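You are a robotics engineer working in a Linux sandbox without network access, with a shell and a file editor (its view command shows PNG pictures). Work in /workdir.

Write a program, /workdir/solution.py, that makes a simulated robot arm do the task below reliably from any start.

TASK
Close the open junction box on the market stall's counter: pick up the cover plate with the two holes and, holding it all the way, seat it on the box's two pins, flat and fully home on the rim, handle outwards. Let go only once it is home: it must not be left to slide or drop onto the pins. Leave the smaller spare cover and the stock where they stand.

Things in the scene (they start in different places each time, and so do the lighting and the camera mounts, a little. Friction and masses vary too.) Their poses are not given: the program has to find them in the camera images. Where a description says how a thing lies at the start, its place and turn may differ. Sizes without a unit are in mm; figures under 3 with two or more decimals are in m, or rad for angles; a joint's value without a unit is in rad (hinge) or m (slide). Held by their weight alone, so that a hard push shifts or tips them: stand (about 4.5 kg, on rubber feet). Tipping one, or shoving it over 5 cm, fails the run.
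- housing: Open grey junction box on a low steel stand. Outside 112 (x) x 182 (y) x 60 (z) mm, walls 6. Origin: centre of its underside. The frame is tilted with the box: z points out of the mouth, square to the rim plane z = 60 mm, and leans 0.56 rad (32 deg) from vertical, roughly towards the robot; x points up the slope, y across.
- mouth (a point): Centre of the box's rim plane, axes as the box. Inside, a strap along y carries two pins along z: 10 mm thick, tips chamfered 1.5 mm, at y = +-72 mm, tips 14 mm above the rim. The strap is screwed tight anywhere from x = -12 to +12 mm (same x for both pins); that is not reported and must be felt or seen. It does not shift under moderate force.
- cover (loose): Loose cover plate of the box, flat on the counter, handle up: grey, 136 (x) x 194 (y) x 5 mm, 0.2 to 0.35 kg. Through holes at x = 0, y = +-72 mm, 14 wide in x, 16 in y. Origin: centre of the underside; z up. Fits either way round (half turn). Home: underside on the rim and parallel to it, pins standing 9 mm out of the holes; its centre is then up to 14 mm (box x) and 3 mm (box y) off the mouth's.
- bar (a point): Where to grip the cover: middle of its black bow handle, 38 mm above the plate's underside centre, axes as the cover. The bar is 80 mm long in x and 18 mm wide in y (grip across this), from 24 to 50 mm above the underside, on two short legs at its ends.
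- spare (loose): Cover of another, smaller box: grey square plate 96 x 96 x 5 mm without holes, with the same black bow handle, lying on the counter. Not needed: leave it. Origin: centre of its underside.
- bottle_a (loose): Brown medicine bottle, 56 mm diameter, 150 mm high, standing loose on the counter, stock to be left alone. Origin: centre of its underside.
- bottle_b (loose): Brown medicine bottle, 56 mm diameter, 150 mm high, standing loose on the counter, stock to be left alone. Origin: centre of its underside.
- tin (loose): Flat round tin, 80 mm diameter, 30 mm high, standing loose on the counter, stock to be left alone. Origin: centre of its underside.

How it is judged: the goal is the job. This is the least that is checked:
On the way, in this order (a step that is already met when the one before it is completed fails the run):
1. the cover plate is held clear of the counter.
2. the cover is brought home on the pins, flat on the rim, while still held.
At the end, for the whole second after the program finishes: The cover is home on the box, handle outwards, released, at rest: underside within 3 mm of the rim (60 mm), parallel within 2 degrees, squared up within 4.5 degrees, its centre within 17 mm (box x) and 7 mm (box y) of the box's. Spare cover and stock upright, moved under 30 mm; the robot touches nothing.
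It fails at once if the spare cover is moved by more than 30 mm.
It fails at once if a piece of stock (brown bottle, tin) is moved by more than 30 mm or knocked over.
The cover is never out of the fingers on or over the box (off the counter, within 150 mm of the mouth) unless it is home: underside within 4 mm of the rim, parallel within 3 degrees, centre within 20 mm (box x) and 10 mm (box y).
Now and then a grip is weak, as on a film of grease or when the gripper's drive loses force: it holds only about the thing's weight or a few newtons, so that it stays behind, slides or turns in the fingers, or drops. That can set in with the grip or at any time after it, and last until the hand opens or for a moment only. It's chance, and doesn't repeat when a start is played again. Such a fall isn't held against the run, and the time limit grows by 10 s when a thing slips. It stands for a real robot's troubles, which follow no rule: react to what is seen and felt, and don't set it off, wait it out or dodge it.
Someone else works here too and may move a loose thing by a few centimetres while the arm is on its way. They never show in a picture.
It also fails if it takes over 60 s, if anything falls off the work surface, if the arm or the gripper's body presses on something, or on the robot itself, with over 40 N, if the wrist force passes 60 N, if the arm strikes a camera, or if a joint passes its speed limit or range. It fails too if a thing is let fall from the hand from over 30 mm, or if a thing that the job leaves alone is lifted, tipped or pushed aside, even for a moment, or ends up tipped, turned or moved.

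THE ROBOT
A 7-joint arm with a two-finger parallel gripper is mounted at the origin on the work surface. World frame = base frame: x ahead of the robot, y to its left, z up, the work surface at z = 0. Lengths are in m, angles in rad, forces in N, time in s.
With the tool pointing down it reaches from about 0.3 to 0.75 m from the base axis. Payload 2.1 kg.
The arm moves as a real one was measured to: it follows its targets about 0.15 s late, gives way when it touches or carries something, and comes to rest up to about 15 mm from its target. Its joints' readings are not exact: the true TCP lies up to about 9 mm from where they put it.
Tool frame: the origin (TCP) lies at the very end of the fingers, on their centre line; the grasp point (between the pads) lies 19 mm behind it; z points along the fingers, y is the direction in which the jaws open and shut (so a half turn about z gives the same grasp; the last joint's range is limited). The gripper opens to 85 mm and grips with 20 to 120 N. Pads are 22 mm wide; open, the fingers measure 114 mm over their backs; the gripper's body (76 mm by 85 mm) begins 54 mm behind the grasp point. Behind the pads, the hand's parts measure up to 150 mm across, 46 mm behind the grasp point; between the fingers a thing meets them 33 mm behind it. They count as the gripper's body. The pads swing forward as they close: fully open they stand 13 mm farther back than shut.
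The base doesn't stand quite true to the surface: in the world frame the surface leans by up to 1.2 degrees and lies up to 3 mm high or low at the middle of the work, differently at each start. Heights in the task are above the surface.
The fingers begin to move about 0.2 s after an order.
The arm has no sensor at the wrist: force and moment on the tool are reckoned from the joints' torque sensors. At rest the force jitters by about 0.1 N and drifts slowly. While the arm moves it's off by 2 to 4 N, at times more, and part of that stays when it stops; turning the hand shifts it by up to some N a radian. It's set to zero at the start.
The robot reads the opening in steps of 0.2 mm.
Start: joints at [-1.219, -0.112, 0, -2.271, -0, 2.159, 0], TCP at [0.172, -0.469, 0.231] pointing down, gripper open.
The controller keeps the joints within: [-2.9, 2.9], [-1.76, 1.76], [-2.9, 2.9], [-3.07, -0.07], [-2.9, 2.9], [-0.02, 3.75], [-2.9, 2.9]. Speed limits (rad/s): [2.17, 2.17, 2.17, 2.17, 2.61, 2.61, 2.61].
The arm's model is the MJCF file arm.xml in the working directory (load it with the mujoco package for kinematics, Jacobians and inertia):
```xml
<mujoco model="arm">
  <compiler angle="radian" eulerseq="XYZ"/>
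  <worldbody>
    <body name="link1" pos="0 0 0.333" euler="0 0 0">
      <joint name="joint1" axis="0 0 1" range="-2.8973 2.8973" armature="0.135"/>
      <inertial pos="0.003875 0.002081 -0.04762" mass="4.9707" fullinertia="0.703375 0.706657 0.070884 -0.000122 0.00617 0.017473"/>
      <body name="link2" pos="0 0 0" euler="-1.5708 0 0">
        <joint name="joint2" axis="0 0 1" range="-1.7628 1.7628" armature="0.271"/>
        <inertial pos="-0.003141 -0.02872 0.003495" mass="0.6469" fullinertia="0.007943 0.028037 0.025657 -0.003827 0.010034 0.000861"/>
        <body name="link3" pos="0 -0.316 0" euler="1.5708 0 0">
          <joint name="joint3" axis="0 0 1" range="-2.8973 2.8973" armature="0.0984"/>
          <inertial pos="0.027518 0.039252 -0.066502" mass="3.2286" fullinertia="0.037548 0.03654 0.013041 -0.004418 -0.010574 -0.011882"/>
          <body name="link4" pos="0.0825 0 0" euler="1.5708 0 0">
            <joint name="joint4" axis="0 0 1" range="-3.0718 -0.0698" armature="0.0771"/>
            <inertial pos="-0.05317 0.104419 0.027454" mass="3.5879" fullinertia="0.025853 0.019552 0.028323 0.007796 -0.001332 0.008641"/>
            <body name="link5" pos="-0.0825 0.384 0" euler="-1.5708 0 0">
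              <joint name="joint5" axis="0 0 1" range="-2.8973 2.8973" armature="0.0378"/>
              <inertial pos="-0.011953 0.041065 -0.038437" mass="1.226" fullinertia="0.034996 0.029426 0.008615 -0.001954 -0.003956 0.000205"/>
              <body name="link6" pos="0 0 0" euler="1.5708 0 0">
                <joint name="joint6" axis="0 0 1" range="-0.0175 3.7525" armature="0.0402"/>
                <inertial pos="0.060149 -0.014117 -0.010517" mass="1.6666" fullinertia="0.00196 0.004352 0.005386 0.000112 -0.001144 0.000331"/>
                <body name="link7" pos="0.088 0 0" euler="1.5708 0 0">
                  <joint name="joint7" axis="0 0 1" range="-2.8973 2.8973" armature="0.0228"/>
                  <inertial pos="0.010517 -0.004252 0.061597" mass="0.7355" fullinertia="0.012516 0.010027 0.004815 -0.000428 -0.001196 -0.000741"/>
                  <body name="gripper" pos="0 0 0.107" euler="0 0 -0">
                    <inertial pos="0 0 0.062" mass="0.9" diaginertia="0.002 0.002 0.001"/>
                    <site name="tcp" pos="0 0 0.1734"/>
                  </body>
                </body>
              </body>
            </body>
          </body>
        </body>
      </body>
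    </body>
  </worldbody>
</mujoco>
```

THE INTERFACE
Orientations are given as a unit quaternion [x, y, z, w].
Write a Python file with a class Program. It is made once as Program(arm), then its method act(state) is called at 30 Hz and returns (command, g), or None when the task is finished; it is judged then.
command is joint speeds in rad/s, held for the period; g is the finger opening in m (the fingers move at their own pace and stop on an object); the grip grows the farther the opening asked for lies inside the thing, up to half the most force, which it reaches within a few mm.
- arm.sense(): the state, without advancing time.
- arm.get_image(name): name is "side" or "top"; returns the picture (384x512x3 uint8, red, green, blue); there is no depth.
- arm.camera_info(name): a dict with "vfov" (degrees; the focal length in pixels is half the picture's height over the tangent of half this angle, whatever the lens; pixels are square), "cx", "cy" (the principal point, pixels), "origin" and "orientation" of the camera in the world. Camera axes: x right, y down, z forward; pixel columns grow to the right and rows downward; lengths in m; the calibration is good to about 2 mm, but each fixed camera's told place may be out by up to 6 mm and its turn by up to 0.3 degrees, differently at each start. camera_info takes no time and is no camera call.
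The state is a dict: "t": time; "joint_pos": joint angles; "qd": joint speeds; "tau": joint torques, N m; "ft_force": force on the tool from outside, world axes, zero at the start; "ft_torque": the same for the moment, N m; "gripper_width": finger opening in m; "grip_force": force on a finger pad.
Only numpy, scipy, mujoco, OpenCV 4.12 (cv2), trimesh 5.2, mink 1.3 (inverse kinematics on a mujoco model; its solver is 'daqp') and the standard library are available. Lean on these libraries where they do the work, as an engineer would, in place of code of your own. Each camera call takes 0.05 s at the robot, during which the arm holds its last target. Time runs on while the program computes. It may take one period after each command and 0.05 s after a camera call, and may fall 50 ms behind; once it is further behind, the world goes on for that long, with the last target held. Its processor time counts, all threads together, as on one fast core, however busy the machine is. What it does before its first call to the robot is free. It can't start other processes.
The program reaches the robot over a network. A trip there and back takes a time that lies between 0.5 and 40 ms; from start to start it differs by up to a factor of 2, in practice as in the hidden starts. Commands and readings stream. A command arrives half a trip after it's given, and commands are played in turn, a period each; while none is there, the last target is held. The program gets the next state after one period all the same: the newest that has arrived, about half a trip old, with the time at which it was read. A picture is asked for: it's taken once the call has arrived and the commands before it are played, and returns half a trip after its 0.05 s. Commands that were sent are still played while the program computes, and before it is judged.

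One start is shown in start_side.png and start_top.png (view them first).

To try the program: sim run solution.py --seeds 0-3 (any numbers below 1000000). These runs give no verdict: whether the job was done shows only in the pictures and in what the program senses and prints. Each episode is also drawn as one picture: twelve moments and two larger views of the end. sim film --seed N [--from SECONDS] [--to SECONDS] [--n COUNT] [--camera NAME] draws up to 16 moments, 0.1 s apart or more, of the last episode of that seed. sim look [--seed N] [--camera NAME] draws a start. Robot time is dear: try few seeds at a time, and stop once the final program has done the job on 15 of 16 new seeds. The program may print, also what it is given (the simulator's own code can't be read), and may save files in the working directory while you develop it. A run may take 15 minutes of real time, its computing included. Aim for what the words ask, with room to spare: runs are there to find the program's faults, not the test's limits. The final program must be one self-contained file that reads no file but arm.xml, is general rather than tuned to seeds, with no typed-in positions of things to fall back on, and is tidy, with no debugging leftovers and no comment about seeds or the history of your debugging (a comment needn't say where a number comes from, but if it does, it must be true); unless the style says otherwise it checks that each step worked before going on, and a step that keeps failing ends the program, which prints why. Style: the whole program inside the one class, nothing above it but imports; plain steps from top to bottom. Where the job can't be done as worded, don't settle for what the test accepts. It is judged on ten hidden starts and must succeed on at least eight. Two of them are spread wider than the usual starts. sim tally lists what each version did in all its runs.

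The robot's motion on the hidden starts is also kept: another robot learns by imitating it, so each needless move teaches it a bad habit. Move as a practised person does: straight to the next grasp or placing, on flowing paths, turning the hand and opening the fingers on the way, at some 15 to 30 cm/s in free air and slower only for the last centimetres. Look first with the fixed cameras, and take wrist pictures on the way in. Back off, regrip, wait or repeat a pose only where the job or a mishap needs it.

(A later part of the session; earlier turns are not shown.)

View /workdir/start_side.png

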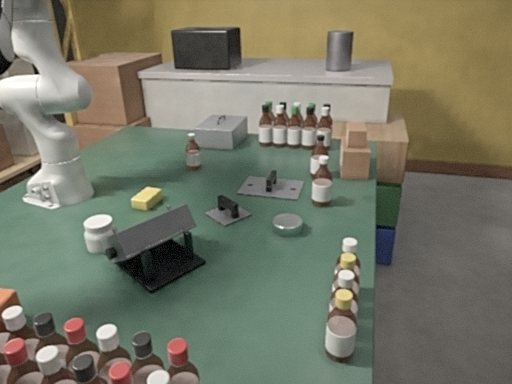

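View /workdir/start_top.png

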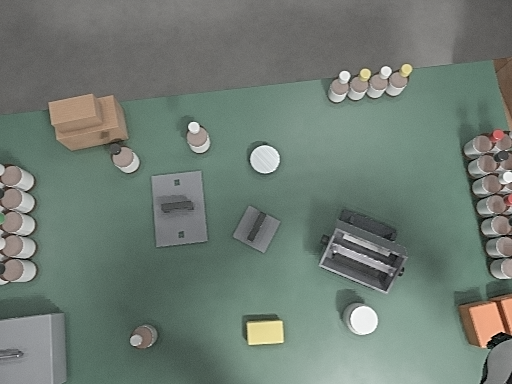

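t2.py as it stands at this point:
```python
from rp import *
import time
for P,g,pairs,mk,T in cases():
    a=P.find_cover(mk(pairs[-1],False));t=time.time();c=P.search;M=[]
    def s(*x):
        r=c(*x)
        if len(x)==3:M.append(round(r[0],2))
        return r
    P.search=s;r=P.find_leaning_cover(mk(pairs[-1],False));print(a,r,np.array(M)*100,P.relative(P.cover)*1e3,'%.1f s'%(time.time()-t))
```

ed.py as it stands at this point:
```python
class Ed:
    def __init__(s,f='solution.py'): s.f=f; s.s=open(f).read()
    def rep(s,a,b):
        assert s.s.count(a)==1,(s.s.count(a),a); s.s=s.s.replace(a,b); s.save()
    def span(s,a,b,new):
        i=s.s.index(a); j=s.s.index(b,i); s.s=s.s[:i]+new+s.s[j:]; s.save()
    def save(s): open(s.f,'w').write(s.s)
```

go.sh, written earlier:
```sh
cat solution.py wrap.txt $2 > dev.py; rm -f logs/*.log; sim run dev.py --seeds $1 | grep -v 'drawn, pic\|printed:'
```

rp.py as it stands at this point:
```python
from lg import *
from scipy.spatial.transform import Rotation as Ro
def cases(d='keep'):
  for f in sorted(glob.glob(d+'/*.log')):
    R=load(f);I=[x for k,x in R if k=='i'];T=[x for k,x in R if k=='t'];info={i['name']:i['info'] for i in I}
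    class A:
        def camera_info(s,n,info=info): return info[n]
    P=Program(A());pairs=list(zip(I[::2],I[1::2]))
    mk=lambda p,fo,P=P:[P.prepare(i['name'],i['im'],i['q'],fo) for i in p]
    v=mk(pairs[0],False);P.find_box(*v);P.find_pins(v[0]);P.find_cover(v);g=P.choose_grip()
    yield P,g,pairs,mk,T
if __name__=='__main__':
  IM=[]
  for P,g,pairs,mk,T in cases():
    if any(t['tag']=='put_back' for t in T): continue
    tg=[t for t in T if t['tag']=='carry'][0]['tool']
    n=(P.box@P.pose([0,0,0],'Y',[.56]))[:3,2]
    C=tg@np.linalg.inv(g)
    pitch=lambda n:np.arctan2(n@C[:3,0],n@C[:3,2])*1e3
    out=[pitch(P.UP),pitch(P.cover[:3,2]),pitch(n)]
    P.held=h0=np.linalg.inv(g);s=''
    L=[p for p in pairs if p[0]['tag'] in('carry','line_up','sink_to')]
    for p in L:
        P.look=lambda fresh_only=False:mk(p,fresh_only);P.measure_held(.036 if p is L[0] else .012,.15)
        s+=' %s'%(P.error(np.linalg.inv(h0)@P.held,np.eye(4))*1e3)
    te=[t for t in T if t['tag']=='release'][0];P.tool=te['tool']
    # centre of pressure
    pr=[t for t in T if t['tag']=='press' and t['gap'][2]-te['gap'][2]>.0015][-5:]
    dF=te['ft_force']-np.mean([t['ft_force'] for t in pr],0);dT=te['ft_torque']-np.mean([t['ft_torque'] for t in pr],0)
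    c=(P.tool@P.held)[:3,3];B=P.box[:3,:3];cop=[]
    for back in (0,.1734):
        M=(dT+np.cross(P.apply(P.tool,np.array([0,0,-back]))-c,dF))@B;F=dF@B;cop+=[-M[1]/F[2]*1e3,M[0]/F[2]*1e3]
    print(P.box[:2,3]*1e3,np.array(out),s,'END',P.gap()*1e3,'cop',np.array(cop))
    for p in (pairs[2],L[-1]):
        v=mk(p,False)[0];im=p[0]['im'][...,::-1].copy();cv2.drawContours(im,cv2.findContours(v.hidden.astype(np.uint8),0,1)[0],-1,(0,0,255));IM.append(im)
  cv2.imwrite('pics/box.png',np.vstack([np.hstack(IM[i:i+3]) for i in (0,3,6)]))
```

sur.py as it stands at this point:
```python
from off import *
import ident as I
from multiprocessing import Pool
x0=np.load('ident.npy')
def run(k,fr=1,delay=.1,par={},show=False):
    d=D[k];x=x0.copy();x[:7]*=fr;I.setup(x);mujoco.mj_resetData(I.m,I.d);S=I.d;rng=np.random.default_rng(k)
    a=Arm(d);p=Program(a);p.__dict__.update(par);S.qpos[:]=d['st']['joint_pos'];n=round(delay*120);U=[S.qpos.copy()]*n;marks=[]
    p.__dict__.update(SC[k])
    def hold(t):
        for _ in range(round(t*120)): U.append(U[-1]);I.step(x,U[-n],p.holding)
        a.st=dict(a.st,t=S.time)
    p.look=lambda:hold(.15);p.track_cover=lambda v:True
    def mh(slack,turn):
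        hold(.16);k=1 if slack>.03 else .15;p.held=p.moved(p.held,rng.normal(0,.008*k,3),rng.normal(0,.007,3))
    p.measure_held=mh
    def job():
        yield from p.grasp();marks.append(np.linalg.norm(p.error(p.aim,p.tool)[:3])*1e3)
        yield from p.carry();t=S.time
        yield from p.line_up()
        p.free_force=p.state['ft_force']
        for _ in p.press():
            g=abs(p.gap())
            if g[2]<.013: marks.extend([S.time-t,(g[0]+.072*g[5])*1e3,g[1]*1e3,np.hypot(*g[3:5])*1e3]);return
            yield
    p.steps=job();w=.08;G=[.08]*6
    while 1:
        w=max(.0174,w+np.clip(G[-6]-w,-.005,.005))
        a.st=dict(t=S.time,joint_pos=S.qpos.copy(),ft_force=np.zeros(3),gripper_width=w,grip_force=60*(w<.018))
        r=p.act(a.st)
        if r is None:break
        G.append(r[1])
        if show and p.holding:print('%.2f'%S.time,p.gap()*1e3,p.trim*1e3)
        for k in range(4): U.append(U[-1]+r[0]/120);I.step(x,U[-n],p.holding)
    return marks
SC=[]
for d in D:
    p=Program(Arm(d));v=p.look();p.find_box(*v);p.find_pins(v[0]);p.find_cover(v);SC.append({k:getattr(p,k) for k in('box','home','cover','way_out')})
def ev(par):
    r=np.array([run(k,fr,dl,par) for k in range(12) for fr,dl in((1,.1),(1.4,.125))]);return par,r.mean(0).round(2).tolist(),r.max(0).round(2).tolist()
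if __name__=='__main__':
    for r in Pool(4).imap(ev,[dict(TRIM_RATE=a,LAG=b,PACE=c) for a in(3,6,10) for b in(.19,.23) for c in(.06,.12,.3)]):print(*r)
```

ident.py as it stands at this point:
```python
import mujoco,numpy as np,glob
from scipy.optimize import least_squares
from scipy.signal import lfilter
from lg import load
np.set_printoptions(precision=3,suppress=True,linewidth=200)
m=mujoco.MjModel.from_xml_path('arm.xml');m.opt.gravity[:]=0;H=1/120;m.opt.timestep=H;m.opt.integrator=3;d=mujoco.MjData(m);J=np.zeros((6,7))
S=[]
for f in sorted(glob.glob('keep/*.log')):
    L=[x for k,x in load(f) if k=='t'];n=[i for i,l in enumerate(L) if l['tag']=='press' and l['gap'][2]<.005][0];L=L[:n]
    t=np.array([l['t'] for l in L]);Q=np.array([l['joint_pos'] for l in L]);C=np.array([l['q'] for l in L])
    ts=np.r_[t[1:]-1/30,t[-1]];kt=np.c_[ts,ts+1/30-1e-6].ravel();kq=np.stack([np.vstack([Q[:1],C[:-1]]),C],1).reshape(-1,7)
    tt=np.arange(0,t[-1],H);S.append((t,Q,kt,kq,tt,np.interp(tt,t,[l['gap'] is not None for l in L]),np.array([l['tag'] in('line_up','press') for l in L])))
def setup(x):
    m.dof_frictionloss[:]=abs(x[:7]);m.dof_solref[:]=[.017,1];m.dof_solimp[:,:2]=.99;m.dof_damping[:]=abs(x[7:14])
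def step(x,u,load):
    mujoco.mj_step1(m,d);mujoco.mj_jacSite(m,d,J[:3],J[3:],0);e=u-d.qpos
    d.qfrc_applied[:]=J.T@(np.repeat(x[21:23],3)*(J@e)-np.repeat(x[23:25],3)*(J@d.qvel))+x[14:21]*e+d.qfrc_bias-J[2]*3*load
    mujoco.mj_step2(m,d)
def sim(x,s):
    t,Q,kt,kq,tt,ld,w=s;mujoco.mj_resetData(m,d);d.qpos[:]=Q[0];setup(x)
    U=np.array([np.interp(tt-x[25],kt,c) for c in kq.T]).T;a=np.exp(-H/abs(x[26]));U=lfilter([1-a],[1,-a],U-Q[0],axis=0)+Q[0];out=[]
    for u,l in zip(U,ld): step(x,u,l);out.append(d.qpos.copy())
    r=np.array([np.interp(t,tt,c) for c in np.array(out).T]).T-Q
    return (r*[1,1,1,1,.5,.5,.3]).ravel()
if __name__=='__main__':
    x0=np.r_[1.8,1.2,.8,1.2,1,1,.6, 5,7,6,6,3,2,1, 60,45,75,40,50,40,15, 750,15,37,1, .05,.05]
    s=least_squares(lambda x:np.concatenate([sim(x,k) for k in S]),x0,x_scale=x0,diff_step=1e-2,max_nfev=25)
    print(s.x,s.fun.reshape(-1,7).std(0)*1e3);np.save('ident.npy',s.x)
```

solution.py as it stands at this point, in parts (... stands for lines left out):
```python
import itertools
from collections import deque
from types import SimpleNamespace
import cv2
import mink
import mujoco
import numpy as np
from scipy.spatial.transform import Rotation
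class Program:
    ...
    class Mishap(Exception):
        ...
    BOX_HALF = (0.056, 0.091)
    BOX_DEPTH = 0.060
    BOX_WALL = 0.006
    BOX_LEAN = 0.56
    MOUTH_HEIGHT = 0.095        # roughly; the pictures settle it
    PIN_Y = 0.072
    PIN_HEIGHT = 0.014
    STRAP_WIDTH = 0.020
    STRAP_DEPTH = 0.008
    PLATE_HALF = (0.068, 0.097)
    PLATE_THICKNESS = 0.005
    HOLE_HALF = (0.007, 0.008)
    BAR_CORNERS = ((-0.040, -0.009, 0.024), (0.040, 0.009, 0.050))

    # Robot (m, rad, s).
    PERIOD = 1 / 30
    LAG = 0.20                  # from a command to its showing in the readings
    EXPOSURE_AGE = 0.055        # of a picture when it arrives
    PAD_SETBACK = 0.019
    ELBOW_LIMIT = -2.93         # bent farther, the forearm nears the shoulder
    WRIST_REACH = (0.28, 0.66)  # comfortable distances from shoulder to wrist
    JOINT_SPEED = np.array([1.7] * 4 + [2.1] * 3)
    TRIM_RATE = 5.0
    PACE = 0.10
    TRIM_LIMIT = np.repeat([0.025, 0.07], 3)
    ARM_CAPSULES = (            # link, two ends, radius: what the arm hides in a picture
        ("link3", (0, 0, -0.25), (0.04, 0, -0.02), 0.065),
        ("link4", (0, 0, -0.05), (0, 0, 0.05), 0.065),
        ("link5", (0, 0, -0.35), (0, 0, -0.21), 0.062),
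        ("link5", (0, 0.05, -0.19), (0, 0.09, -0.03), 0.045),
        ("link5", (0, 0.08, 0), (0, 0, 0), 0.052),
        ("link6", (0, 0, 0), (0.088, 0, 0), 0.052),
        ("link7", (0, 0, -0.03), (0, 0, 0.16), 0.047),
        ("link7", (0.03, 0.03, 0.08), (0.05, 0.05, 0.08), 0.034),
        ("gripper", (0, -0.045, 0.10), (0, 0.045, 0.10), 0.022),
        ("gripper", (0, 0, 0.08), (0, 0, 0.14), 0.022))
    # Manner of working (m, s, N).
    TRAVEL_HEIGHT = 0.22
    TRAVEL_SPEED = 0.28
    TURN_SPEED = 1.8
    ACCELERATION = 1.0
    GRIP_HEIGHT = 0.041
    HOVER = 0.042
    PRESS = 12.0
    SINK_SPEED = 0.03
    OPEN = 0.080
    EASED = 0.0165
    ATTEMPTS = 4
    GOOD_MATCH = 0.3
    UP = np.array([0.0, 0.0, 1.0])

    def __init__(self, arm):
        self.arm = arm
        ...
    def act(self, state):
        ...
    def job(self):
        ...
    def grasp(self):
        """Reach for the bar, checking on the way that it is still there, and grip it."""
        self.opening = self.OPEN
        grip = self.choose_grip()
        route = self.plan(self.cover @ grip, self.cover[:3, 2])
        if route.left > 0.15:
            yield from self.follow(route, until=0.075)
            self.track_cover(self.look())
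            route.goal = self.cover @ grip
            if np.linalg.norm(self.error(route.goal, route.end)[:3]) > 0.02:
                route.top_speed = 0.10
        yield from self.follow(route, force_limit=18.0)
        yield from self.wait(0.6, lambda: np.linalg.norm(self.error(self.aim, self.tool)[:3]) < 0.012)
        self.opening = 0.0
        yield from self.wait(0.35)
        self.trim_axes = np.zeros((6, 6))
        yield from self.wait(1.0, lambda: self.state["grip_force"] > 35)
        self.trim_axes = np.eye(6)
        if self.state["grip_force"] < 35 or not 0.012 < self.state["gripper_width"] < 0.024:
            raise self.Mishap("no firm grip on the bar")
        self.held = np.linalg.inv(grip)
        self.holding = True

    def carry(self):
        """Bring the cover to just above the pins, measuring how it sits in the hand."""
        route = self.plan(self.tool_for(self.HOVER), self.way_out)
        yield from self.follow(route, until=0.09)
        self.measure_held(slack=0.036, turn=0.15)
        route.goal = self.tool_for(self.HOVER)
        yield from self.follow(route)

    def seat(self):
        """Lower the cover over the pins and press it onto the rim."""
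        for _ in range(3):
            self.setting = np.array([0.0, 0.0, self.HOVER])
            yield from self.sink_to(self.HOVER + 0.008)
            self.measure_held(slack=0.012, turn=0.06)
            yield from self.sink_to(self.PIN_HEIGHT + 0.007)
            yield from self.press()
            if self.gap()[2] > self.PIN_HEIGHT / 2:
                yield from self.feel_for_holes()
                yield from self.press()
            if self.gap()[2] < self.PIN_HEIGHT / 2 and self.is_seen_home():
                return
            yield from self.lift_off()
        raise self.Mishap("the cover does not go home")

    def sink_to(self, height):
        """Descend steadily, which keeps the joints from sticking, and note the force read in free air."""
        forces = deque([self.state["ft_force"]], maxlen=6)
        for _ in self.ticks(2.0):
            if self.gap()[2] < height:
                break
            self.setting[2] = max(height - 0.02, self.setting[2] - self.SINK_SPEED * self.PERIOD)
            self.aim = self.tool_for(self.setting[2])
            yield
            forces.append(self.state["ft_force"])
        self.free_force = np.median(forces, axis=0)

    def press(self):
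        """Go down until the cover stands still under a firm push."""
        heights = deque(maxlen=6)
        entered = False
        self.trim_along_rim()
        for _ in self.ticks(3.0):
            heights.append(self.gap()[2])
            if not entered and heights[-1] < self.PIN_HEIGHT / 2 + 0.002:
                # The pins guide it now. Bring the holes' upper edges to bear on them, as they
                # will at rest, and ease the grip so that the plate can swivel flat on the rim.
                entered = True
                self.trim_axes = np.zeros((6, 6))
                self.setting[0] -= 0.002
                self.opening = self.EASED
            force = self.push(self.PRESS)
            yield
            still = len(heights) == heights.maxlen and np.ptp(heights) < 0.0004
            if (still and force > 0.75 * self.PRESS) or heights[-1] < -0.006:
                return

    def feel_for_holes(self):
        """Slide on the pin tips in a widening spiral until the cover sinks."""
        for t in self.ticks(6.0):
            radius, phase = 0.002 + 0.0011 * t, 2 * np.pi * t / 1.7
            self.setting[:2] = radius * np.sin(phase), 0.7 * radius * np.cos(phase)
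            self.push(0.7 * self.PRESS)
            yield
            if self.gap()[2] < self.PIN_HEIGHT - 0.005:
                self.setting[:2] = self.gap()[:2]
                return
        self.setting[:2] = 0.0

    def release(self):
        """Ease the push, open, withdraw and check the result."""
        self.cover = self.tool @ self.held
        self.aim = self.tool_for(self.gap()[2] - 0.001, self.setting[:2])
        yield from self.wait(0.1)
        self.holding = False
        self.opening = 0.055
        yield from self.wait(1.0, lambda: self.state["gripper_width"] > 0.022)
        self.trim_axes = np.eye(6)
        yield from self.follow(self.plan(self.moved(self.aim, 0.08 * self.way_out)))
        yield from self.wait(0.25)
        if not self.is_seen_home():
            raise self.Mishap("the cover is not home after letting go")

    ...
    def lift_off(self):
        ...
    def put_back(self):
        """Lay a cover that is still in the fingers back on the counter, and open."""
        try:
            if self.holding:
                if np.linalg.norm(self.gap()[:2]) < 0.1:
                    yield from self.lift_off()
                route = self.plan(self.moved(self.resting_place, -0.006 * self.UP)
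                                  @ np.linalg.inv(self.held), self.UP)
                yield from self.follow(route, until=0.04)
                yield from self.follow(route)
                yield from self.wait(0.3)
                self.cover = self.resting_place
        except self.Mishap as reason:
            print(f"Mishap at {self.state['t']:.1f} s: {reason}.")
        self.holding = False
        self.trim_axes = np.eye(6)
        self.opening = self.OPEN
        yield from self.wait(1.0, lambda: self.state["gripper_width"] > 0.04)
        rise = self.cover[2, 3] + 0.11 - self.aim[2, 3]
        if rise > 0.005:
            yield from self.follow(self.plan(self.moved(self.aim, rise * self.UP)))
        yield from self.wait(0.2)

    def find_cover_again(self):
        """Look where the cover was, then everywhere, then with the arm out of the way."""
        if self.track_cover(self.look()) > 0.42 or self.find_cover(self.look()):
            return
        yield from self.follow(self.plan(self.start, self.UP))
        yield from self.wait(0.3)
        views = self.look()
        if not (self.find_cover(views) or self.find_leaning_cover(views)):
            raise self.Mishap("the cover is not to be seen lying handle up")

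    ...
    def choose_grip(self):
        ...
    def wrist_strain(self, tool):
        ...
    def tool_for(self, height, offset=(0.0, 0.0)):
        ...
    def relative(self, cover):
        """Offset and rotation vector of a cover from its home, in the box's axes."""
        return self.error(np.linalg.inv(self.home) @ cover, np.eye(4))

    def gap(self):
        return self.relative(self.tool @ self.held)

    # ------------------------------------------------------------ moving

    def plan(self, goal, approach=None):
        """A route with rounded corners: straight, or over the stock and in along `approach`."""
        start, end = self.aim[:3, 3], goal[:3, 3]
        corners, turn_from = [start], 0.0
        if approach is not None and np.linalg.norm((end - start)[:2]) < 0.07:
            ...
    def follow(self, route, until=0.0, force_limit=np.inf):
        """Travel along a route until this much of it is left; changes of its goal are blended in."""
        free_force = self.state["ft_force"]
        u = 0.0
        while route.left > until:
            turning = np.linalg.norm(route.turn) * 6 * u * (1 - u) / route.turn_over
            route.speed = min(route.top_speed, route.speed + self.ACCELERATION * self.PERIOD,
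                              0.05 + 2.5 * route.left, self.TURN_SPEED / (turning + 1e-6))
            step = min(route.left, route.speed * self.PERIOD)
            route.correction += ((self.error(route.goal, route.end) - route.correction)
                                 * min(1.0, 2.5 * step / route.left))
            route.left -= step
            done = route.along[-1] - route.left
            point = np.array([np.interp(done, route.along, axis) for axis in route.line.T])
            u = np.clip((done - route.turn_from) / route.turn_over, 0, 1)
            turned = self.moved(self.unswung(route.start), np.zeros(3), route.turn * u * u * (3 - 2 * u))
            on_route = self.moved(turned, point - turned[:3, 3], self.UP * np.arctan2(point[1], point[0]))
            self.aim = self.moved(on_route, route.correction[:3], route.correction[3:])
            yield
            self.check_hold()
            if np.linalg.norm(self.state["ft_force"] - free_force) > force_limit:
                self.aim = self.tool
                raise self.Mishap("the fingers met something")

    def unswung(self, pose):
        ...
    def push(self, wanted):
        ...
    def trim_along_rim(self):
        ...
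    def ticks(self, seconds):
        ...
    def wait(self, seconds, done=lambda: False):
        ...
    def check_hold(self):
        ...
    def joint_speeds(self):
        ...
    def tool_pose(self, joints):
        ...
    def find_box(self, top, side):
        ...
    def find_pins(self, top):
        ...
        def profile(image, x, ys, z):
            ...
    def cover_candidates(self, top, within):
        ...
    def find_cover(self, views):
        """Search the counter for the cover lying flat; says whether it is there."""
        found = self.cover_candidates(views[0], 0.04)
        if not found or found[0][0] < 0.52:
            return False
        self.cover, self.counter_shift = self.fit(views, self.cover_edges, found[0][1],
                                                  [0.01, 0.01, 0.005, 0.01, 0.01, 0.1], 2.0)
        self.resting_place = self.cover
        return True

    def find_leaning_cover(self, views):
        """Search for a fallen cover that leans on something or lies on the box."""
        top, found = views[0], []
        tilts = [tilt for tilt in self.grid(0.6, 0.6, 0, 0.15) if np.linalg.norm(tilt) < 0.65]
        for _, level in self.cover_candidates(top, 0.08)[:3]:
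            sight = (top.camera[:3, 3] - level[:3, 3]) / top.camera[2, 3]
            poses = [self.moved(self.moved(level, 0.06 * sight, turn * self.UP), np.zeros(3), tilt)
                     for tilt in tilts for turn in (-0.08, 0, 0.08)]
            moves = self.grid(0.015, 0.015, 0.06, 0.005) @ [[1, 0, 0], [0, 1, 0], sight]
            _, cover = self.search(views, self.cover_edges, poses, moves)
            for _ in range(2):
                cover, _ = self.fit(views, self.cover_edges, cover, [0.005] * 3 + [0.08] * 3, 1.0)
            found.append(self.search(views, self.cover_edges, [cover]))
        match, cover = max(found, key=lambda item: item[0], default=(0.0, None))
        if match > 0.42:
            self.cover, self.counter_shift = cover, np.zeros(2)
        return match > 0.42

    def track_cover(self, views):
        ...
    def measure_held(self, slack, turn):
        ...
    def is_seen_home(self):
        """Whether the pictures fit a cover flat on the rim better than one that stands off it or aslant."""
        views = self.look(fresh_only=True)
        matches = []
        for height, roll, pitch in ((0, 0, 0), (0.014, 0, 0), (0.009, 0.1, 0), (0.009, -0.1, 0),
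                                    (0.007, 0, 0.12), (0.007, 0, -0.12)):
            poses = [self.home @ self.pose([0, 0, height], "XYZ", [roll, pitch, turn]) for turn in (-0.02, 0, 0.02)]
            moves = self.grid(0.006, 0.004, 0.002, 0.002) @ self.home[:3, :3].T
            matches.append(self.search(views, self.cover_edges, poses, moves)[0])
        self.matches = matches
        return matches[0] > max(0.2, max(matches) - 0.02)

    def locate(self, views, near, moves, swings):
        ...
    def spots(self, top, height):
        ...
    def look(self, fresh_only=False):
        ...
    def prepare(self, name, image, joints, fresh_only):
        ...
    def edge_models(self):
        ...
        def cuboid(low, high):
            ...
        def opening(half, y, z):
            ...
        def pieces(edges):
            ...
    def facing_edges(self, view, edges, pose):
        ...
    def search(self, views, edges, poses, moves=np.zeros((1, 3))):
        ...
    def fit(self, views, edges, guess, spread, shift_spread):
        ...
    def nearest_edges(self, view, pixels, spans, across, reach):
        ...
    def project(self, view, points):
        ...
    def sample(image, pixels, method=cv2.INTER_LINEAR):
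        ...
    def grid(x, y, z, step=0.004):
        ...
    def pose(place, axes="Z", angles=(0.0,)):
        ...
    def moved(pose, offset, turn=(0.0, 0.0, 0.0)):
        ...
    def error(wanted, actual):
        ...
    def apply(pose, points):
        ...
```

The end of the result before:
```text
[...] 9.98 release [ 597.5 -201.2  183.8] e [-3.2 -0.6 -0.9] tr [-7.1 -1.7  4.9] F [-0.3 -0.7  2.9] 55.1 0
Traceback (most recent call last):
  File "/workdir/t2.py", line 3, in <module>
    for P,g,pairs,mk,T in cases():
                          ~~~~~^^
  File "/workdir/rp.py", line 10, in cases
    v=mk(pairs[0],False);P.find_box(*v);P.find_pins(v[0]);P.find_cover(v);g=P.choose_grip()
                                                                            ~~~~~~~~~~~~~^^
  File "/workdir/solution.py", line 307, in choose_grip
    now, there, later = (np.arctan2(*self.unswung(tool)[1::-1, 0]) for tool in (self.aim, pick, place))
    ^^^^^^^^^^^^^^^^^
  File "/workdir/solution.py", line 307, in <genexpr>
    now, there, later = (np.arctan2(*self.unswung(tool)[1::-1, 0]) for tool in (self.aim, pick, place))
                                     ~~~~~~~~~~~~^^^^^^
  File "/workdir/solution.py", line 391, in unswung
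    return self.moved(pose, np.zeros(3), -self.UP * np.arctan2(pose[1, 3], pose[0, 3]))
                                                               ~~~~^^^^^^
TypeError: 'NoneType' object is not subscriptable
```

```bash
cd /workdir; cp logs/*.log keep/; sed -i 's/;g=P.choose_grip()/;P.aim=T[0]["tool"];g=P.choose_grip()/' rp.py; python t2.py; python - <<'E'
from rp import *
rows=[]
for P,g,pairs,mk,T in cases('logs'):
    if P.box[0,3]>.46 and P.box[0,3]<.62: continue
    P.held=np.linalg.inv(g);T=[]
    for p in pairs[2:]:
        i=p[1];v=mk(p,True)[1]
        if i['tag'] in('carry','sink_to'):
            P.look=lambda fresh_only=False:mk(p,fresh_only);P.measure_held(.036 if i['tag']=='carry' else .012,.15);pose=v.tool@P.held
        else: pose=P.home
        _,px,sp=P.facing_edges(v,P.cover_edges,pose);c=P.project(v,pose[:3,3]).round().astype(int)
        im=cv2.resize(i['im'][c[1]-36:c[1]+36,c[0]-64:c[0]+64,::-1],None,fx=4,fy=4,interpolation=cv2.INTER_CUBIC);im2=im.copy()
        for a in px: cv2.circle(im2,(((a-c+[64.5,36.5])*4-.5)*16).astype(int),12,(0,0,255),-1,cv2.LINE_AA,4)
        T.append(im2)
    rows.append(np.hstack(T[:3]))
cv2.imwrite('pics/box.png',np.vstack(rows))
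E
cat > x1.txt <<'E'
_R=Program
class Program(_R):
    def seat(s):
        yield from super().seat()
        for g in np.arange(.0166,.0186,.0002):
            s.opening=g; yield from s.wait(.45); print('%.1f'%(g*1e3),'%.1f %.1f'%(s.state['gripper_width']*1e3,s.state['grip_force']),s.gap()*1e3,s.state['ft_force']@s.box[:3,:3],s.state['ft_torque']@s.box[:3,:3]*10)
E
cp pics/box.png pics/b2.png; sh go.sh 18 x1.txt
```

View /workdir/pics/b2.png

```text
False False [28. 38. 22.] [-125.8  536.1  -31.8  276.1  516.1  954.8] 3.0 s
True True [60. 20. 33.] [    0.7    -0.1     1.    -22.6    -1.1 -3139.7] 2.7 s
False False [30. 29.] [-326.4  641.3   96.5  460.3  406.5 1592.7] 1.4 s
False False [25. 31. 18.] [-391.9  444.1  135.9  235.   544.8  819.6] 2.9 s
False True [50. 32. 20.] [  -5.4    1.9   -0.2  -30.9    9.1 3128.3] 2.7 s
False True [28. 54. 42.] [   -4.5    -1.4    -2.4   -26.9  -108.5 -3121. ] 2.4 s
False True [54. 21. 20.] [  -2.9   -2.9    0.4   10.7    2.  3139.6] 2.8 s
False True [49. 22. 20.] [   -3.     -1.     -2.1    80.7   -62.7 -3124.5] 2.8 s
False False [27. 19. 36.] [  26.6  425.  -139.1 -171.5  565.4 -611.3] 2.8 s
False True [54. 57. 41.] [   -2.4     0.9     2.     19.6   -63.4 -3131.3] 2.7 s
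False False [21. 39. 27.] [-113.2  504.2  -41.1 -172.7  553.7 -614.4] 2.9 s
False False [17. 29. 19.] [-302.3  552.    62.3  159.4  560.5  552.7] 2.7 s
False True [34. 55. 21.] [   -3.6     1.      1.5     2.2   -76.2 -3129.9] 2.6 s
False True [31. 22. 48.] [  -6.4    0.3   -0.3   -9.2   17.3 3141.2] 2.5 s
False False [35. 19. 20.] [ -205.5    34.6    28.4  -360.1   497.  -1145.2] 2.6 s
False True [43. 19. 31.] [ -82.5   25.9  -28.4 -152.9  119.8 1582.6] 2.6 s
False True [54. 36. 21.] [   -2.7    -0.1     0.6   -10.5    -2.8 -3141.5] 2.6 s
False False [33. 17. 19.] [ -205.5    34.6    28.4  -360.1   497.  -1145.2] 2.6 s
False False [35. 16. 28.] [-360.9  614.1   90.6  722.9  191.2 2526.5] 2.4 s
False True [40. 29. 53.] [   -2.8    -1.5     3.5    10.4  -129.6 -3115.7] 2.4 s
False True [47. 26. 34.] [   -2.4    -0.9     2.1    18.6   -32.  -3132.9] 2.6 s
seed 18: ran (17.18 s, 0.35 s of it while the program computed)
  peaks (forces smoothed over 0.04 s; joint_speed as a share of its limit): {'wrist_N': 11.35, 'joint_speed': 0.44}; upsets: ['cover was moved 35 mm at 2.8 s']
    box [ 405.2 -353.5   92.4] pin -8.0
    cover [616.4 -12.   -1.5] pitch 0.21
      3.09 track 0.56 [30.6 16.9  0.1  0.6 -0.5  4.6]
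    0.00-4.80 grasp 
      6.90 locate 0.49 1 [-9.5  8.   7.4  7.  14.7 -0.3] 
    4.80-7.72 carry [ -5.6  -0.4  62.6 -12.1   0.1 -47.6] grip 58
    7.72-7.85 sink_to [ -4.    0.7  47.7  -8.3   0.8 -37.9] grip 58
      7.85 locate 0.46 1 [ -2.7  -2.8   3.4   6.3   4.5 -10.8] 
    7.85-8.80 sink_to [ 0.1  1.  20.3 -0.   0.1  3.6] grip 58
    8.80-9.53 press [ 0.5  0.   5.1  6.1 -2.5  3.6] grip 60
      home? True [38.5 29.8 27.8 27.4 26.2 25.8]
    16.6 17.4 60.5 [ 0.6 -0.   4.8  7.5 -2.8  4.2] [ 3.2 -3.7  9.7] [ 7.  18.2 -1.4]
    16.8 17.4 60.5 [ 0.6 -0.   4.8  7.5 -2.8  4.3] [ 3.1 -3.5  9.7] [ 7.  18.3 -1.5]
    17.0 17.4 60.5 [ 0.6 -0.   4.8  7.5 -2.8  4.3] [ 3.1 -3.3  9.8] [ 6.9 18.4 -1.5]
    17.2 17.4 54.6 [ 0.6 -0.   4.8  7.5 -2.8  4.3] [ 3.  -3.4  9.5] [ 6.7 18.2 -1.3]
    17.4 17.6 41.7 [ 0.8 -0.2  4.1  7.5 -2.6  3.9] [ 2.8 -4.   9. ] [ 5.9 17.1 -0.6]
    17.6 17.8 30.9 [ 0.9 -0.4  3.7  7.  -2.7  4.2] [ 2.3 -3.9  9.7] [ 6.3 17.3 -0. ]
    17.8 17.8 20.7 [ 0.9 -0.4  3.6  6.6 -3.2  3.9] [ 1.5 -3.1 11. ] [ 5.  19.4 -0.3]
    18.0 18.0 11.1 [ 1.  -0.5  3.5  6.2 -3.7  3.3] [ 0.4 -3.1 10.5] [ 2.8 18.8  0.1]
    18.2 18.2 4.6 [ 1.3 -0.6  2.7  3.8 -6.3  4.3] [ 0.3 -2.4  8.6] [ 1.8 15.8  0. ]
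    18.4 18.4 4.6 [ 1.4 -0.7 -1.3  1.6 -6.4  6.1] [ 2.2 -2.   7.6] [ 2.8 12.3 -0.9]
      home? True [44.2 27.8 31.5 27.7 30.3 25.4]
    14.35-15.72 release 
    The cover is home.
1 run
```

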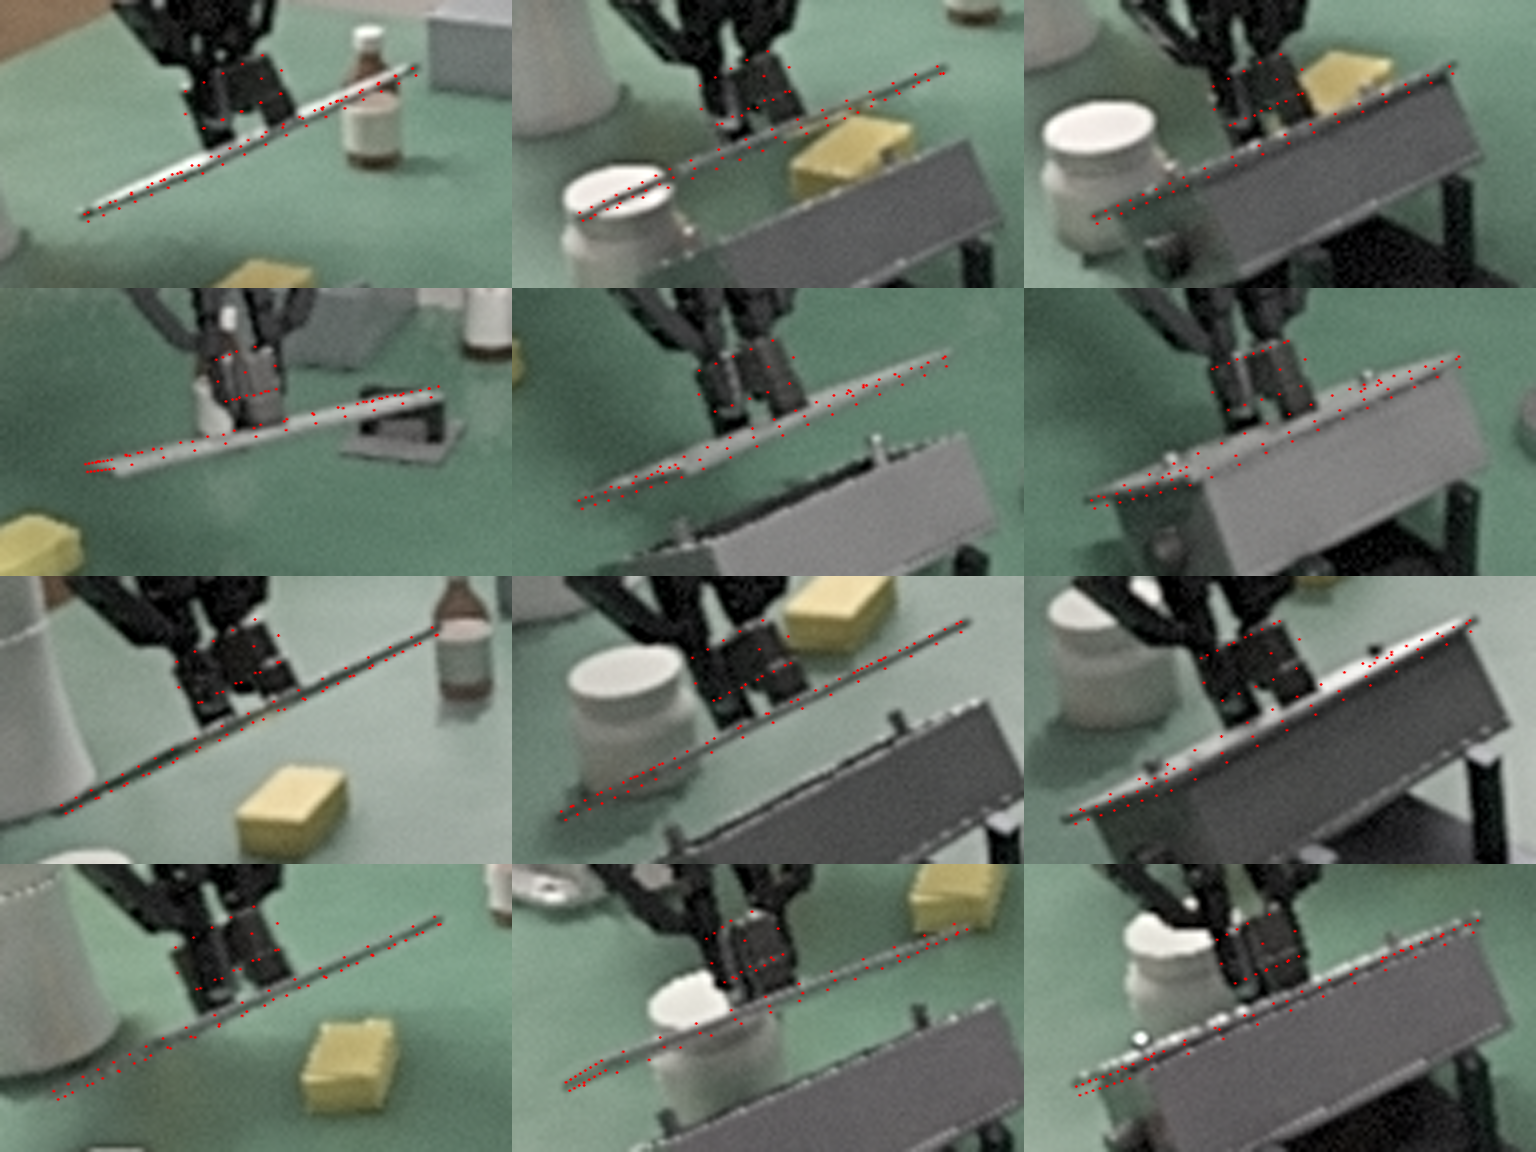

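```bash
cd /workdir; python - <<'E'
from ed import Ed
e=Ed()
e.rep('EASED = 0.0165','EASED = 0.0177              # a light grip, some 25 N, on the 18 mm bar')
e.span('            if self.gap()[2] > self.PIN_HEIGHT / 2:\n','        raise self.Mishap("the cover does not go','''            if self.is_seated():
                return
            yield from self.feel_for_holes()
            yield from self.press()
            if self.is_seated():
                return
            yield from self.lift_off()
''')
e.rep('''    # ------------------------------------------------------------ moving''','''    def is_seated(self):
        return self.gap()[2] < self.ENTERED and self.is_seen_home()

    # ------------------------------------------------------------ moving''')
e.rep('heights[-1] < self.PIN_HEIGHT / 2 + 0.002','heights[-1] < self.ENTERED')
e.rep('    PRESS = 12.0','    ENTERED = 0.009             # lower than this above the rim, the pins are in the holes\n    PRESS = 12.0')
e.rep('''            if (still and force > 0.75 * self.PRESS) or''','''            eased = not entered or self.state["grip_force"] < 32
            if (still and eased and force > 0.75 * self.PRESS) or''')
e.rep('''        for t in self.ticks(6.0):''','''        start = self.gap()[2]
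        self.opening = 0.0
        self.trim_along_rim()
        for t in self.ticks(5.0):''')
e.rep('''            if self.gap()[2] < self.PIN_HEIGHT - 0.005:
''','''            if self.gap()[2] < max(0.003, min(start - 0.004, self.ENTERED)):
''')
e.rep('0.002 + 0.0011 * t','0.002 + 0.0013 * t')
e.rep('''        yield from self.follow(route, force_limit=18.0)
''','''        if not (yield from self.follow(route, force_limit=18.0)):
            raise self.Mishap("the fingers met something")
''')
e.rep('''                self.aim = self.tool
                raise self.Mishap("the fingers met something")
''','''                self.aim = self.tool
                return False
        return True
''')
e.rep('''"""Travel along a route until this much of it is left; changes of its goal are blended in."""''','''"""Travel until this much of the route is left, blending in changes of its goal.

        Returns False if stopped short by a force over the limit.
        """''')
e.rep('-0.006 * self.UP','-0.012 * self.UP')
e.rep('''                yield from self.follow(route)
                yield from self.wait(0.3)
                self.cover''','''                route.top_speed = 0.05
                yield from self.follow(route, force_limit=10.0)
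                yield from self.wait(0.3)
                self.cover''')
e.rep('''        self.resting_place = self.cover
''','')
e.rep('''        self.held = np.linalg.inv(grip)
''','''        if self.cover[2, 3] < 0.015:
            self.resting_place = self.cover
        self.held = np.linalg.inv(grip)
''')
e.rep('''        yield from self.follow(self.plan(self.start, self.UP))
''','''        if self.is_seen_home():
            self.cover = self.home
            return
        yield from self.follow(self.plan(self.start, self.UP))
''')
e.rep('"""Look where the cover was, then everywhere, then with the arm out of the way."""','"""Look where the cover was, on the counter, on the pins, then with the arm out of the way."""')
e.rep('max(0.2, max(matches)','max(0.25, max(matches)')
e.rep('''        if match > 0.42:
            self.cover, self.counter_shift = cover, np.zeros(2)
        return match > 0.42''','''        if match < 0.46:
            return False
        self.cover, self.counter_shift = cover, np.zeros(2)
        return True''')
e.rep('''        for _, level in self.cover_candidates(top, 0.08)[:3]:
''','''        on_box = self.pose([*self.home[:2, 3], 0], "Z", [np.arctan2(*self.home[1::-1, 0])])
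        for level in [pose for _, pose in self.cover_candidates(top, 0.08)[:3]]:
''')
e.rep('''        on_box = self.pose([*self.home[:2, 3], 0], "Z", [np.arctan2(*self.home[1::-1, 0])])
''','')
e.rep('''        for level in [pose for _, pose in self.cover_candidates(top, 0.08)[:3]]:
''','''        for _, level in self.cover_candidates(top, 0.08)[:3]:
''')
e.rep('''        match, cover = max(found, key=lambda item: item[0], default=(0.0, None))
        if match < 0.46''','''        match, cover = max(found, key=lambda item: item[0])
        if match < 0.46''')
e.rep('''        top, found = views[0], []
''','''        top = views[0]
        on_box = [self.home @ self.pose([0, 0, height], "Z", [turn])
                  for height in (0.0, 0.007, 0.014) for turn in np.arange(-0.6, 0.61, 0.06)]
        found = [self.search(views, self.cover_edges, on_box, self.grid(0.06, 0.06, 0) @ self.home[:3, :3].T)]
''')
s=Ed('sur.py')
s.rep('''        yield from p.line_up()
        p.free_force=p.state['ft_force']
        for _ in p.press():''','''        for _ in p.seat():''')
s.rep("if g[2]<.013","if g[2]<.014");s.rep("p.look=lambda:hold(.15)","p.look=lambda:hold(.17)")
s.rep("for a in(3,6,10) for b in(.19,.23) for c in(.06,.12,.3)","for a in(2,3,4,5,7) for b in(.2,.23) for c in(.1,.2)")
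E
OMP_NUM_THREADS=1 python sur.py; python - <<'E'
from rp import *
for P,g,pairs,mk,T in cases('logs'):
    for p in pairs[1:4]:
        P.look=lambda fresh_only=False:mk(p,fresh_only);print(P.is_seen_home(),round(P.matches[0],2),end=' ')
    print(P.find_leaning_cover(mk(pairs[-1],False)),P.relative(P.cover)*1e3)
E
```

```text
False 0.07 False 0.12 False 0.15 True [-4.  4.  0. -0. -0. -0.]
Traceback (most recent call last):
  File "/workdir/sur.py", line 2, in <module>
    import ident as I
  File "/workdir/ident.py", line 9, in <module>
    L=[x for k,x in load(f) if k=='t'];n=[i for i,l in enumerate(L) if l['tag']=='press' and l['gap'][2]<.005][0];L=L[:n]
                                         ~~~~~~~~~~~~~~~~~~~~~~~~~~~~~~~~~~~~~~~~~~~~~~~~~~~~~~~~~~~~~~~~~~~~~^^^
IndexError: list index out of range
```

```bash
cd /workdir; sed -i "s/l\['gap'\]\[2\]<.005/l['gap'][2]<.016/; s#glob.glob('keep/\*.log')):#glob.glob('keep/*.log'))[-6:]:#" ident.py; python ident.py; OMP_NUM_THREADS=1 python sur.py
```

```text
[  0.834   1.26    0.862   0.78    1.97    1.308   0.518   6.727  10.647   2.676   1.532   8.637   4.587   1.336  59.947  75.65   34.722  -0.694  91.432  47.368   9.736 499.449  17.029  20.391
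   2.066   0.073   0.026] [2.492 3.137 2.725 4.736 1.242 3.376 1.267]
{'TRIM_RATE': 2, 'LAG': 0.2, 'PACE': 0.1} [4.24, 1.36, 0.74, 0.52, 3.93] [7.21, 1.39, 1.57, 1.74, 10.8]
{'TRIM_RATE': 2, 'LAG': 0.2, 'PACE': 0.2} [6.46, 1.36, 0.72, 0.7, 3.36] [10.5, 1.36, 2.66, 2.33, 10.12]
{'TRIM_RATE': 2, 'LAG': 0.23, 'PACE': 0.1} [4.06, 1.39, 0.78, 0.77, 3.94] [4.9, 1.39, 1.62, 2.04, 11.23]
{'TRIM_RATE': 2, 'LAG': 0.23, 'PACE': 0.2} [5.06, 1.39, 0.74, 0.84, 3.44] [7.23, 1.39, 1.91, 2.89, 10.48]
{'TRIM_RATE': 3, 'LAG': 0.2, 'PACE': 0.1} [5.51, 1.34, 0.54, 0.54, 2.98] [9.06, 1.36, 2.11, 2.05, 10.87]
{'TRIM_RATE': 3, 'LAG': 0.2, 'PACE': 0.2} [6.48, 1.34, 0.55, 0.56, 2.81] [9.21, 1.39, 1.88, 2.61, 10.8]
{'TRIM_RATE': 3, 'LAG': 0.23, 'PACE': 0.1} [4.62, 1.37, 0.47, 0.48, 3.03] [6.12, 1.39, 1.24, 2.17, 11.49]
{'TRIM_RATE': 3, 'LAG': 0.23, 'PACE': 0.2} [5.24, 1.37, 0.55, 0.64, 2.79] [7.35, 1.39, 1.56, 3.13, 9.98]
{'TRIM_RATE': 4, 'LAG': 0.2, 'PACE': 0.1} [5.74, 1.34, 0.55, 0.56, 2.74] [8.65, 1.39, 1.72, 2.83, 11.43]
{'TRIM_RATE': 4, 'LAG': 0.2, 'PACE': 0.2} [5.86, 1.36, 0.85, 0.49, 2.82] [8.05, 1.39, 3.85, 2.94, 11.01]
{'TRIM_RATE': 4, 'LAG': 0.23, 'PACE': 0.1} [4.79, 1.37, 0.54, 0.48, 2.77] [6.21, 1.39, 1.54, 3.2, 11.36]
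{'TRIM_RATE': 4, 'LAG': 0.23, 'PACE': 0.2} [5.06, 1.37, 0.53, 0.39, 2.79] [6.78, 1.42, 1.31, 1.79, 10.79]
{'TRIM_RATE': 5, 'LAG': 0.2, 'PACE': 0.1} [5.47, 1.34, 0.58, 0.54, 2.81] [7.6, 1.39, 1.93, 3.14, 11.71]
{'TRIM_RATE': 5, 'LAG': 0.2, 'PACE': 0.2} [5.03, 1.37, 1.46, 0.51, 3.23] [7.22, 1.42, 4.23, 2.61, 10.01]
{'TRIM_RATE': 5, 'LAG': 0.23, 'PACE': 0.1} [4.78, 1.37, 0.57, 0.54, 2.75] [6.32, 1.39, 1.8, 3.13, 11.87]
{'TRIM_RATE': 5, 'LAG': 0.23, 'PACE': 0.2} [4.75, 1.38, 0.66, 0.32, 2.77] [6.0, 1.46, 3.1, 0.92, 10.79]
{'TRIM_RATE': 7, 'LAG': 0.2, 'PACE': 0.1} [5.02, 1.36, 0.99, 0.52, 3.25] [6.63, 1.42, 4.14, 2.04, 11.45]
{'TRIM_RATE': 7, 'LAG': 0.2, 'PACE': 0.2} [4.04, 1.38, 2.64, 0.55, 3.64] [5.18, 1.42, 5.69, 2.22, 7.47]
{'TRIM_RATE': 7, 'LAG': 0.23, 'PACE': 0.1} [4.69, 1.37, 0.53, 0.37, 2.48] [6.39, 1.42, 1.33, 0.97, 9.73]
{'TRIM_RATE': 7, 'LAG': 0.23, 'PACE': 0.2} [4.39, 1.4, 1.2, 0.34, 2.95] [5.82, 1.46, 4.32, 1.41, 7.35]
```

```bash
cd /workdir; python - <<'E'
from ed import Ed
e=Ed()
e.rep('''    TRIM_RATE = 5.0
    PACE = 0.10
''','''    TRIM_RATE = 4.5             # per second
    TRIM_PACE = 0.12            # above this speed the trim fades, as lag would mislead it
''');e.rep('self.PACE','self.TRIM_PACE');e.rep('LAG = 0.20 ','LAG = 0.23 ')
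E
cat > x2.txt <<'E'
_R=Program
class Program(_R):
    def find_pins(s,top):
        super().find_pins(top); k=int(round(s.box[0,3]*100))
        d={41:([.006,0,0],0),56:([-.006,.002,0],0),45:([.002,.006,0],.04)}.get(k,([0,0,0],0))
        print('inject',d); s.true=s.home; s.home=s.home@s.pose(d[0],'Z',[d[1]]); s.swing=not any(d[0])
    def carry(s):
        for i,_ in enumerate(super().carry()):
            if s.swing and i==62: s.opening=.0185
            if s.swing and i==69: s.opening=0; s.swing=False
            yield
E
sh go.sh 6,16,17,10 x2.txt
```

```text
seed 6: ran (15.07 s, 0.39 s of it while the program computed)
  peaks (forces smoothed over 0.04 s; joint_speed as a share of its limit): {'wrist_N': 14.84, 'joint_speed': 0.43}
    box [ 406.3 -235.5  101.6] pin -5.0
    inject ([0.006, 0, 0], 0)
    cover [503.8 122.1   3.4] pitch 0.28
      3.25 track 0.59 [0. 0. 0. 0. 0. 0.]
    0.00-4.80 grasp 
      6.60 locate 0.58 1 [-0.3 -0.9 -2.8 -7.3 -3.   5. ] 
    4.80-7.40 carry [-2.8  2.2 61.6 -0.7 -0.3  5. ] grip 60
    7.40-7.53 sink_to [-5.9  2.8 48.1 -1.3  2.1  3. ] grip 60
      7.53 locate 0.47 1 [2.5 0.5 2.3 2.6 8.9 0.3] 
    7.53-8.54 sink_to [-1.2  0.6 20.4  0.4 -1.6  0.2] grip 60
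    8.54-8.97 press [ 0.4  0.2 14.4  3.  -2.6 -0.4] grip 62
    8.97-11.54 feel_for_holes [-2.4  1.7  8.7  7.1  0.9  0.8] grip 60
    11.54-12.11 press [-3.1  0.1  0.9  5.9  0.2 -2.9] grip 17
      home? True [40.5 22.9 28.8 26.8 32.  25.5]
      home? True [38.3 21.4 28.1 24.7 30.1 23.7]
    12.11-13.62 release 
    The cover is home.
seed 16: ran (14.65 s, 0.43 s of it while the program computed)
  peaks (forces smoothed over 0.04 s; joint_speed as a share of its limit): {'wrist_N': 8.46, 'joint_speed': 0.42}; upsets: ['cover was moved 20 mm at 3.6 s']
    box [ 564.2 -311.3  104.7] pin 10.8
    inject ([-0.006, 0.002, 0], 0)
    cover [478.2 387.8  -4.3] pitch 0.21
      4.15 track 0.62 [19.6 -4.  -0.  -0.1  0.6  1.7]
    0.00-5.89 grasp 
      8.79 locate 0.59 1 [-8.2 -2.8  4.8 10.4 -4.5 -8.4] 
    5.89-9.59 carry [ -4.    6.5  56.7  11.2   8.7 -12.1] grip 59
    9.59-9.66 sink_to [ -4.6   8.7  49.   11.9   9.1 -12. ] grip 59
      9.66 locate 0.52 1 [-2.2  0.9 -1.4  5.7  6.7 -3.7] 
    9.66-10.68 sink_to [-0.1  0.3 20.5 -0.3  0.5 -0.3] grip 59
    10.68-11.72 press [ 0.6 -1.  -1.7 -3.4 -4.8 -2.2] grip 21
      home? True [51.8 29.9 40.6 36.5 43.4 34.8]
      home? True [51.8 25.6 36.4 31.4 40.6 32.4]
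    11.72-13.22 release 
    The cover is home.
seed 17: ran (16.78 s, 0.42 s of it while the program computed)
  peaks (forces smoothed over 0.04 s; joint_speed as a share of its limit): {'wrist_N': 11.73, 'joint_speed': 0.33}
    box [ 449.2 -351.1   87.7] pin -4.0
    inject ([0.002, 0.006, 0], 0.04)
    cover [497.6 101.5  -1.2] pitch 0.21
      3.21 track 0.58 [0. 0. 0. 0. 0. 0.]
    0.00-4.75 grasp 
      6.85 locate 0.58 1 [-2.   6.5  1.4  0.3  0.2 -5. ] 
    4.75-7.66 carry [-3.1  7.3 57.3  6.8  9.7 -6. ] grip 60
    7.66-7.72 sink_to [-2.6  8.3 49.6  7.5 10.  -4.4] grip 60
      7.72 locate 0.52 1 [ -2.1  -0.5  -1.9  -3.3 -11.4   2.3] 
    7.72-8.76 sink_to [-0.7  0.6 20.8  2.5  5.3 -0.5] grip 60
    8.76-9.29 press [ 0.2 -0.2 13.2 -0.7  2.5 -1.3] grip 61
    9.29-13.19 feel_for_holes [ -2.4  -1.2   8.9  -7.3 -12.1   1.5] grip 60
    13.19-13.82 press [ -2.9  -1.7  -0.8 -14.  -14.1   0.9] grip 21
      home? True [43.4 25.5 29.2 30.6 35.9 34.2]
      home? True [46.1 23.7 27.1 33.1 32.9 35.8]
    13.82-15.33 release 
    The cover is home.
seed 10: ran (22.54 s, 1.02 s of it while the program computed)
  peaks (forces smoothed over 0.04 s; joint_speed as a share of its limit): {'wrist_N': 9.71, 'joint_speed': 0.55}
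    box [ 538.5 -255.9   96.3] pin -5.5
    inject ([0, 0, 0], 0)
    cover [504.  322.9   2.6] pitch 0.21
      3.96 track 0.59 [0. 0. 0. 0. 0. 0.]
    0.00-5.46 grasp 
      7.92 locate 0.21 1 [-28.4   2.   17.3  -2.9  -0.2  -7.5] 
      7.92 locate 0.22 21 [   6.4    1.7   12.8   -2.6 -700.4   -3.2] 
    Mishap at 7.9 s: the cover is not to be seen in the hand.
    7.92-7.92 lift_off [-26.5  94.5 142.2 112.2  38.6 189.9] grip 0
    Mishap at 8.2 s: the cover slipped out of the fingers.
    7.92-8.87 put_back 
      8.87 track 0.04 [0. 0. 0. 0. 0. 0.]
      home? False [3.3 2.9 5.2 0.4 4.6 1.1]
    8.87-11.92 find_cover_again 
    cover [ 453.6 -110.     1.2] pitch 0.21
      14.26 track 0.43 [0. 0. 0. 0. 0. 0.]
    11.92-15.78 grasp 
      16.85 locate 0.61 1 [ 1.3  1.5 -2.5  8.4 -0.1  3.6] 
    15.78-17.61 carry [-6.9  1.7 59.5  9.4 12.8  7.1] grip 59
    17.61-17.74 sink_to [-5.   2.9 48.4 10.5  8.3 16.8] grip 59
      17.74 locate 0.61 1 [-2.   0.5  0.9  3.  10.1 -1.2] 
    17.74-18.71 sink_to [ 0.3  0.3 20.6  0.4  0.6  1.6] grip 59
    18.71-19.61 press [-0.3 -0.8  0.9 -0.9 -0.9  0.6] grip 19
      home? True [40.6 29.  30.7 28.3 33.2 34.6]
      home? True [45.5 28.  31.9 30.5 32.5 36.6]
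    19.61-21.10 release 
    The cover is home.
4 run
```

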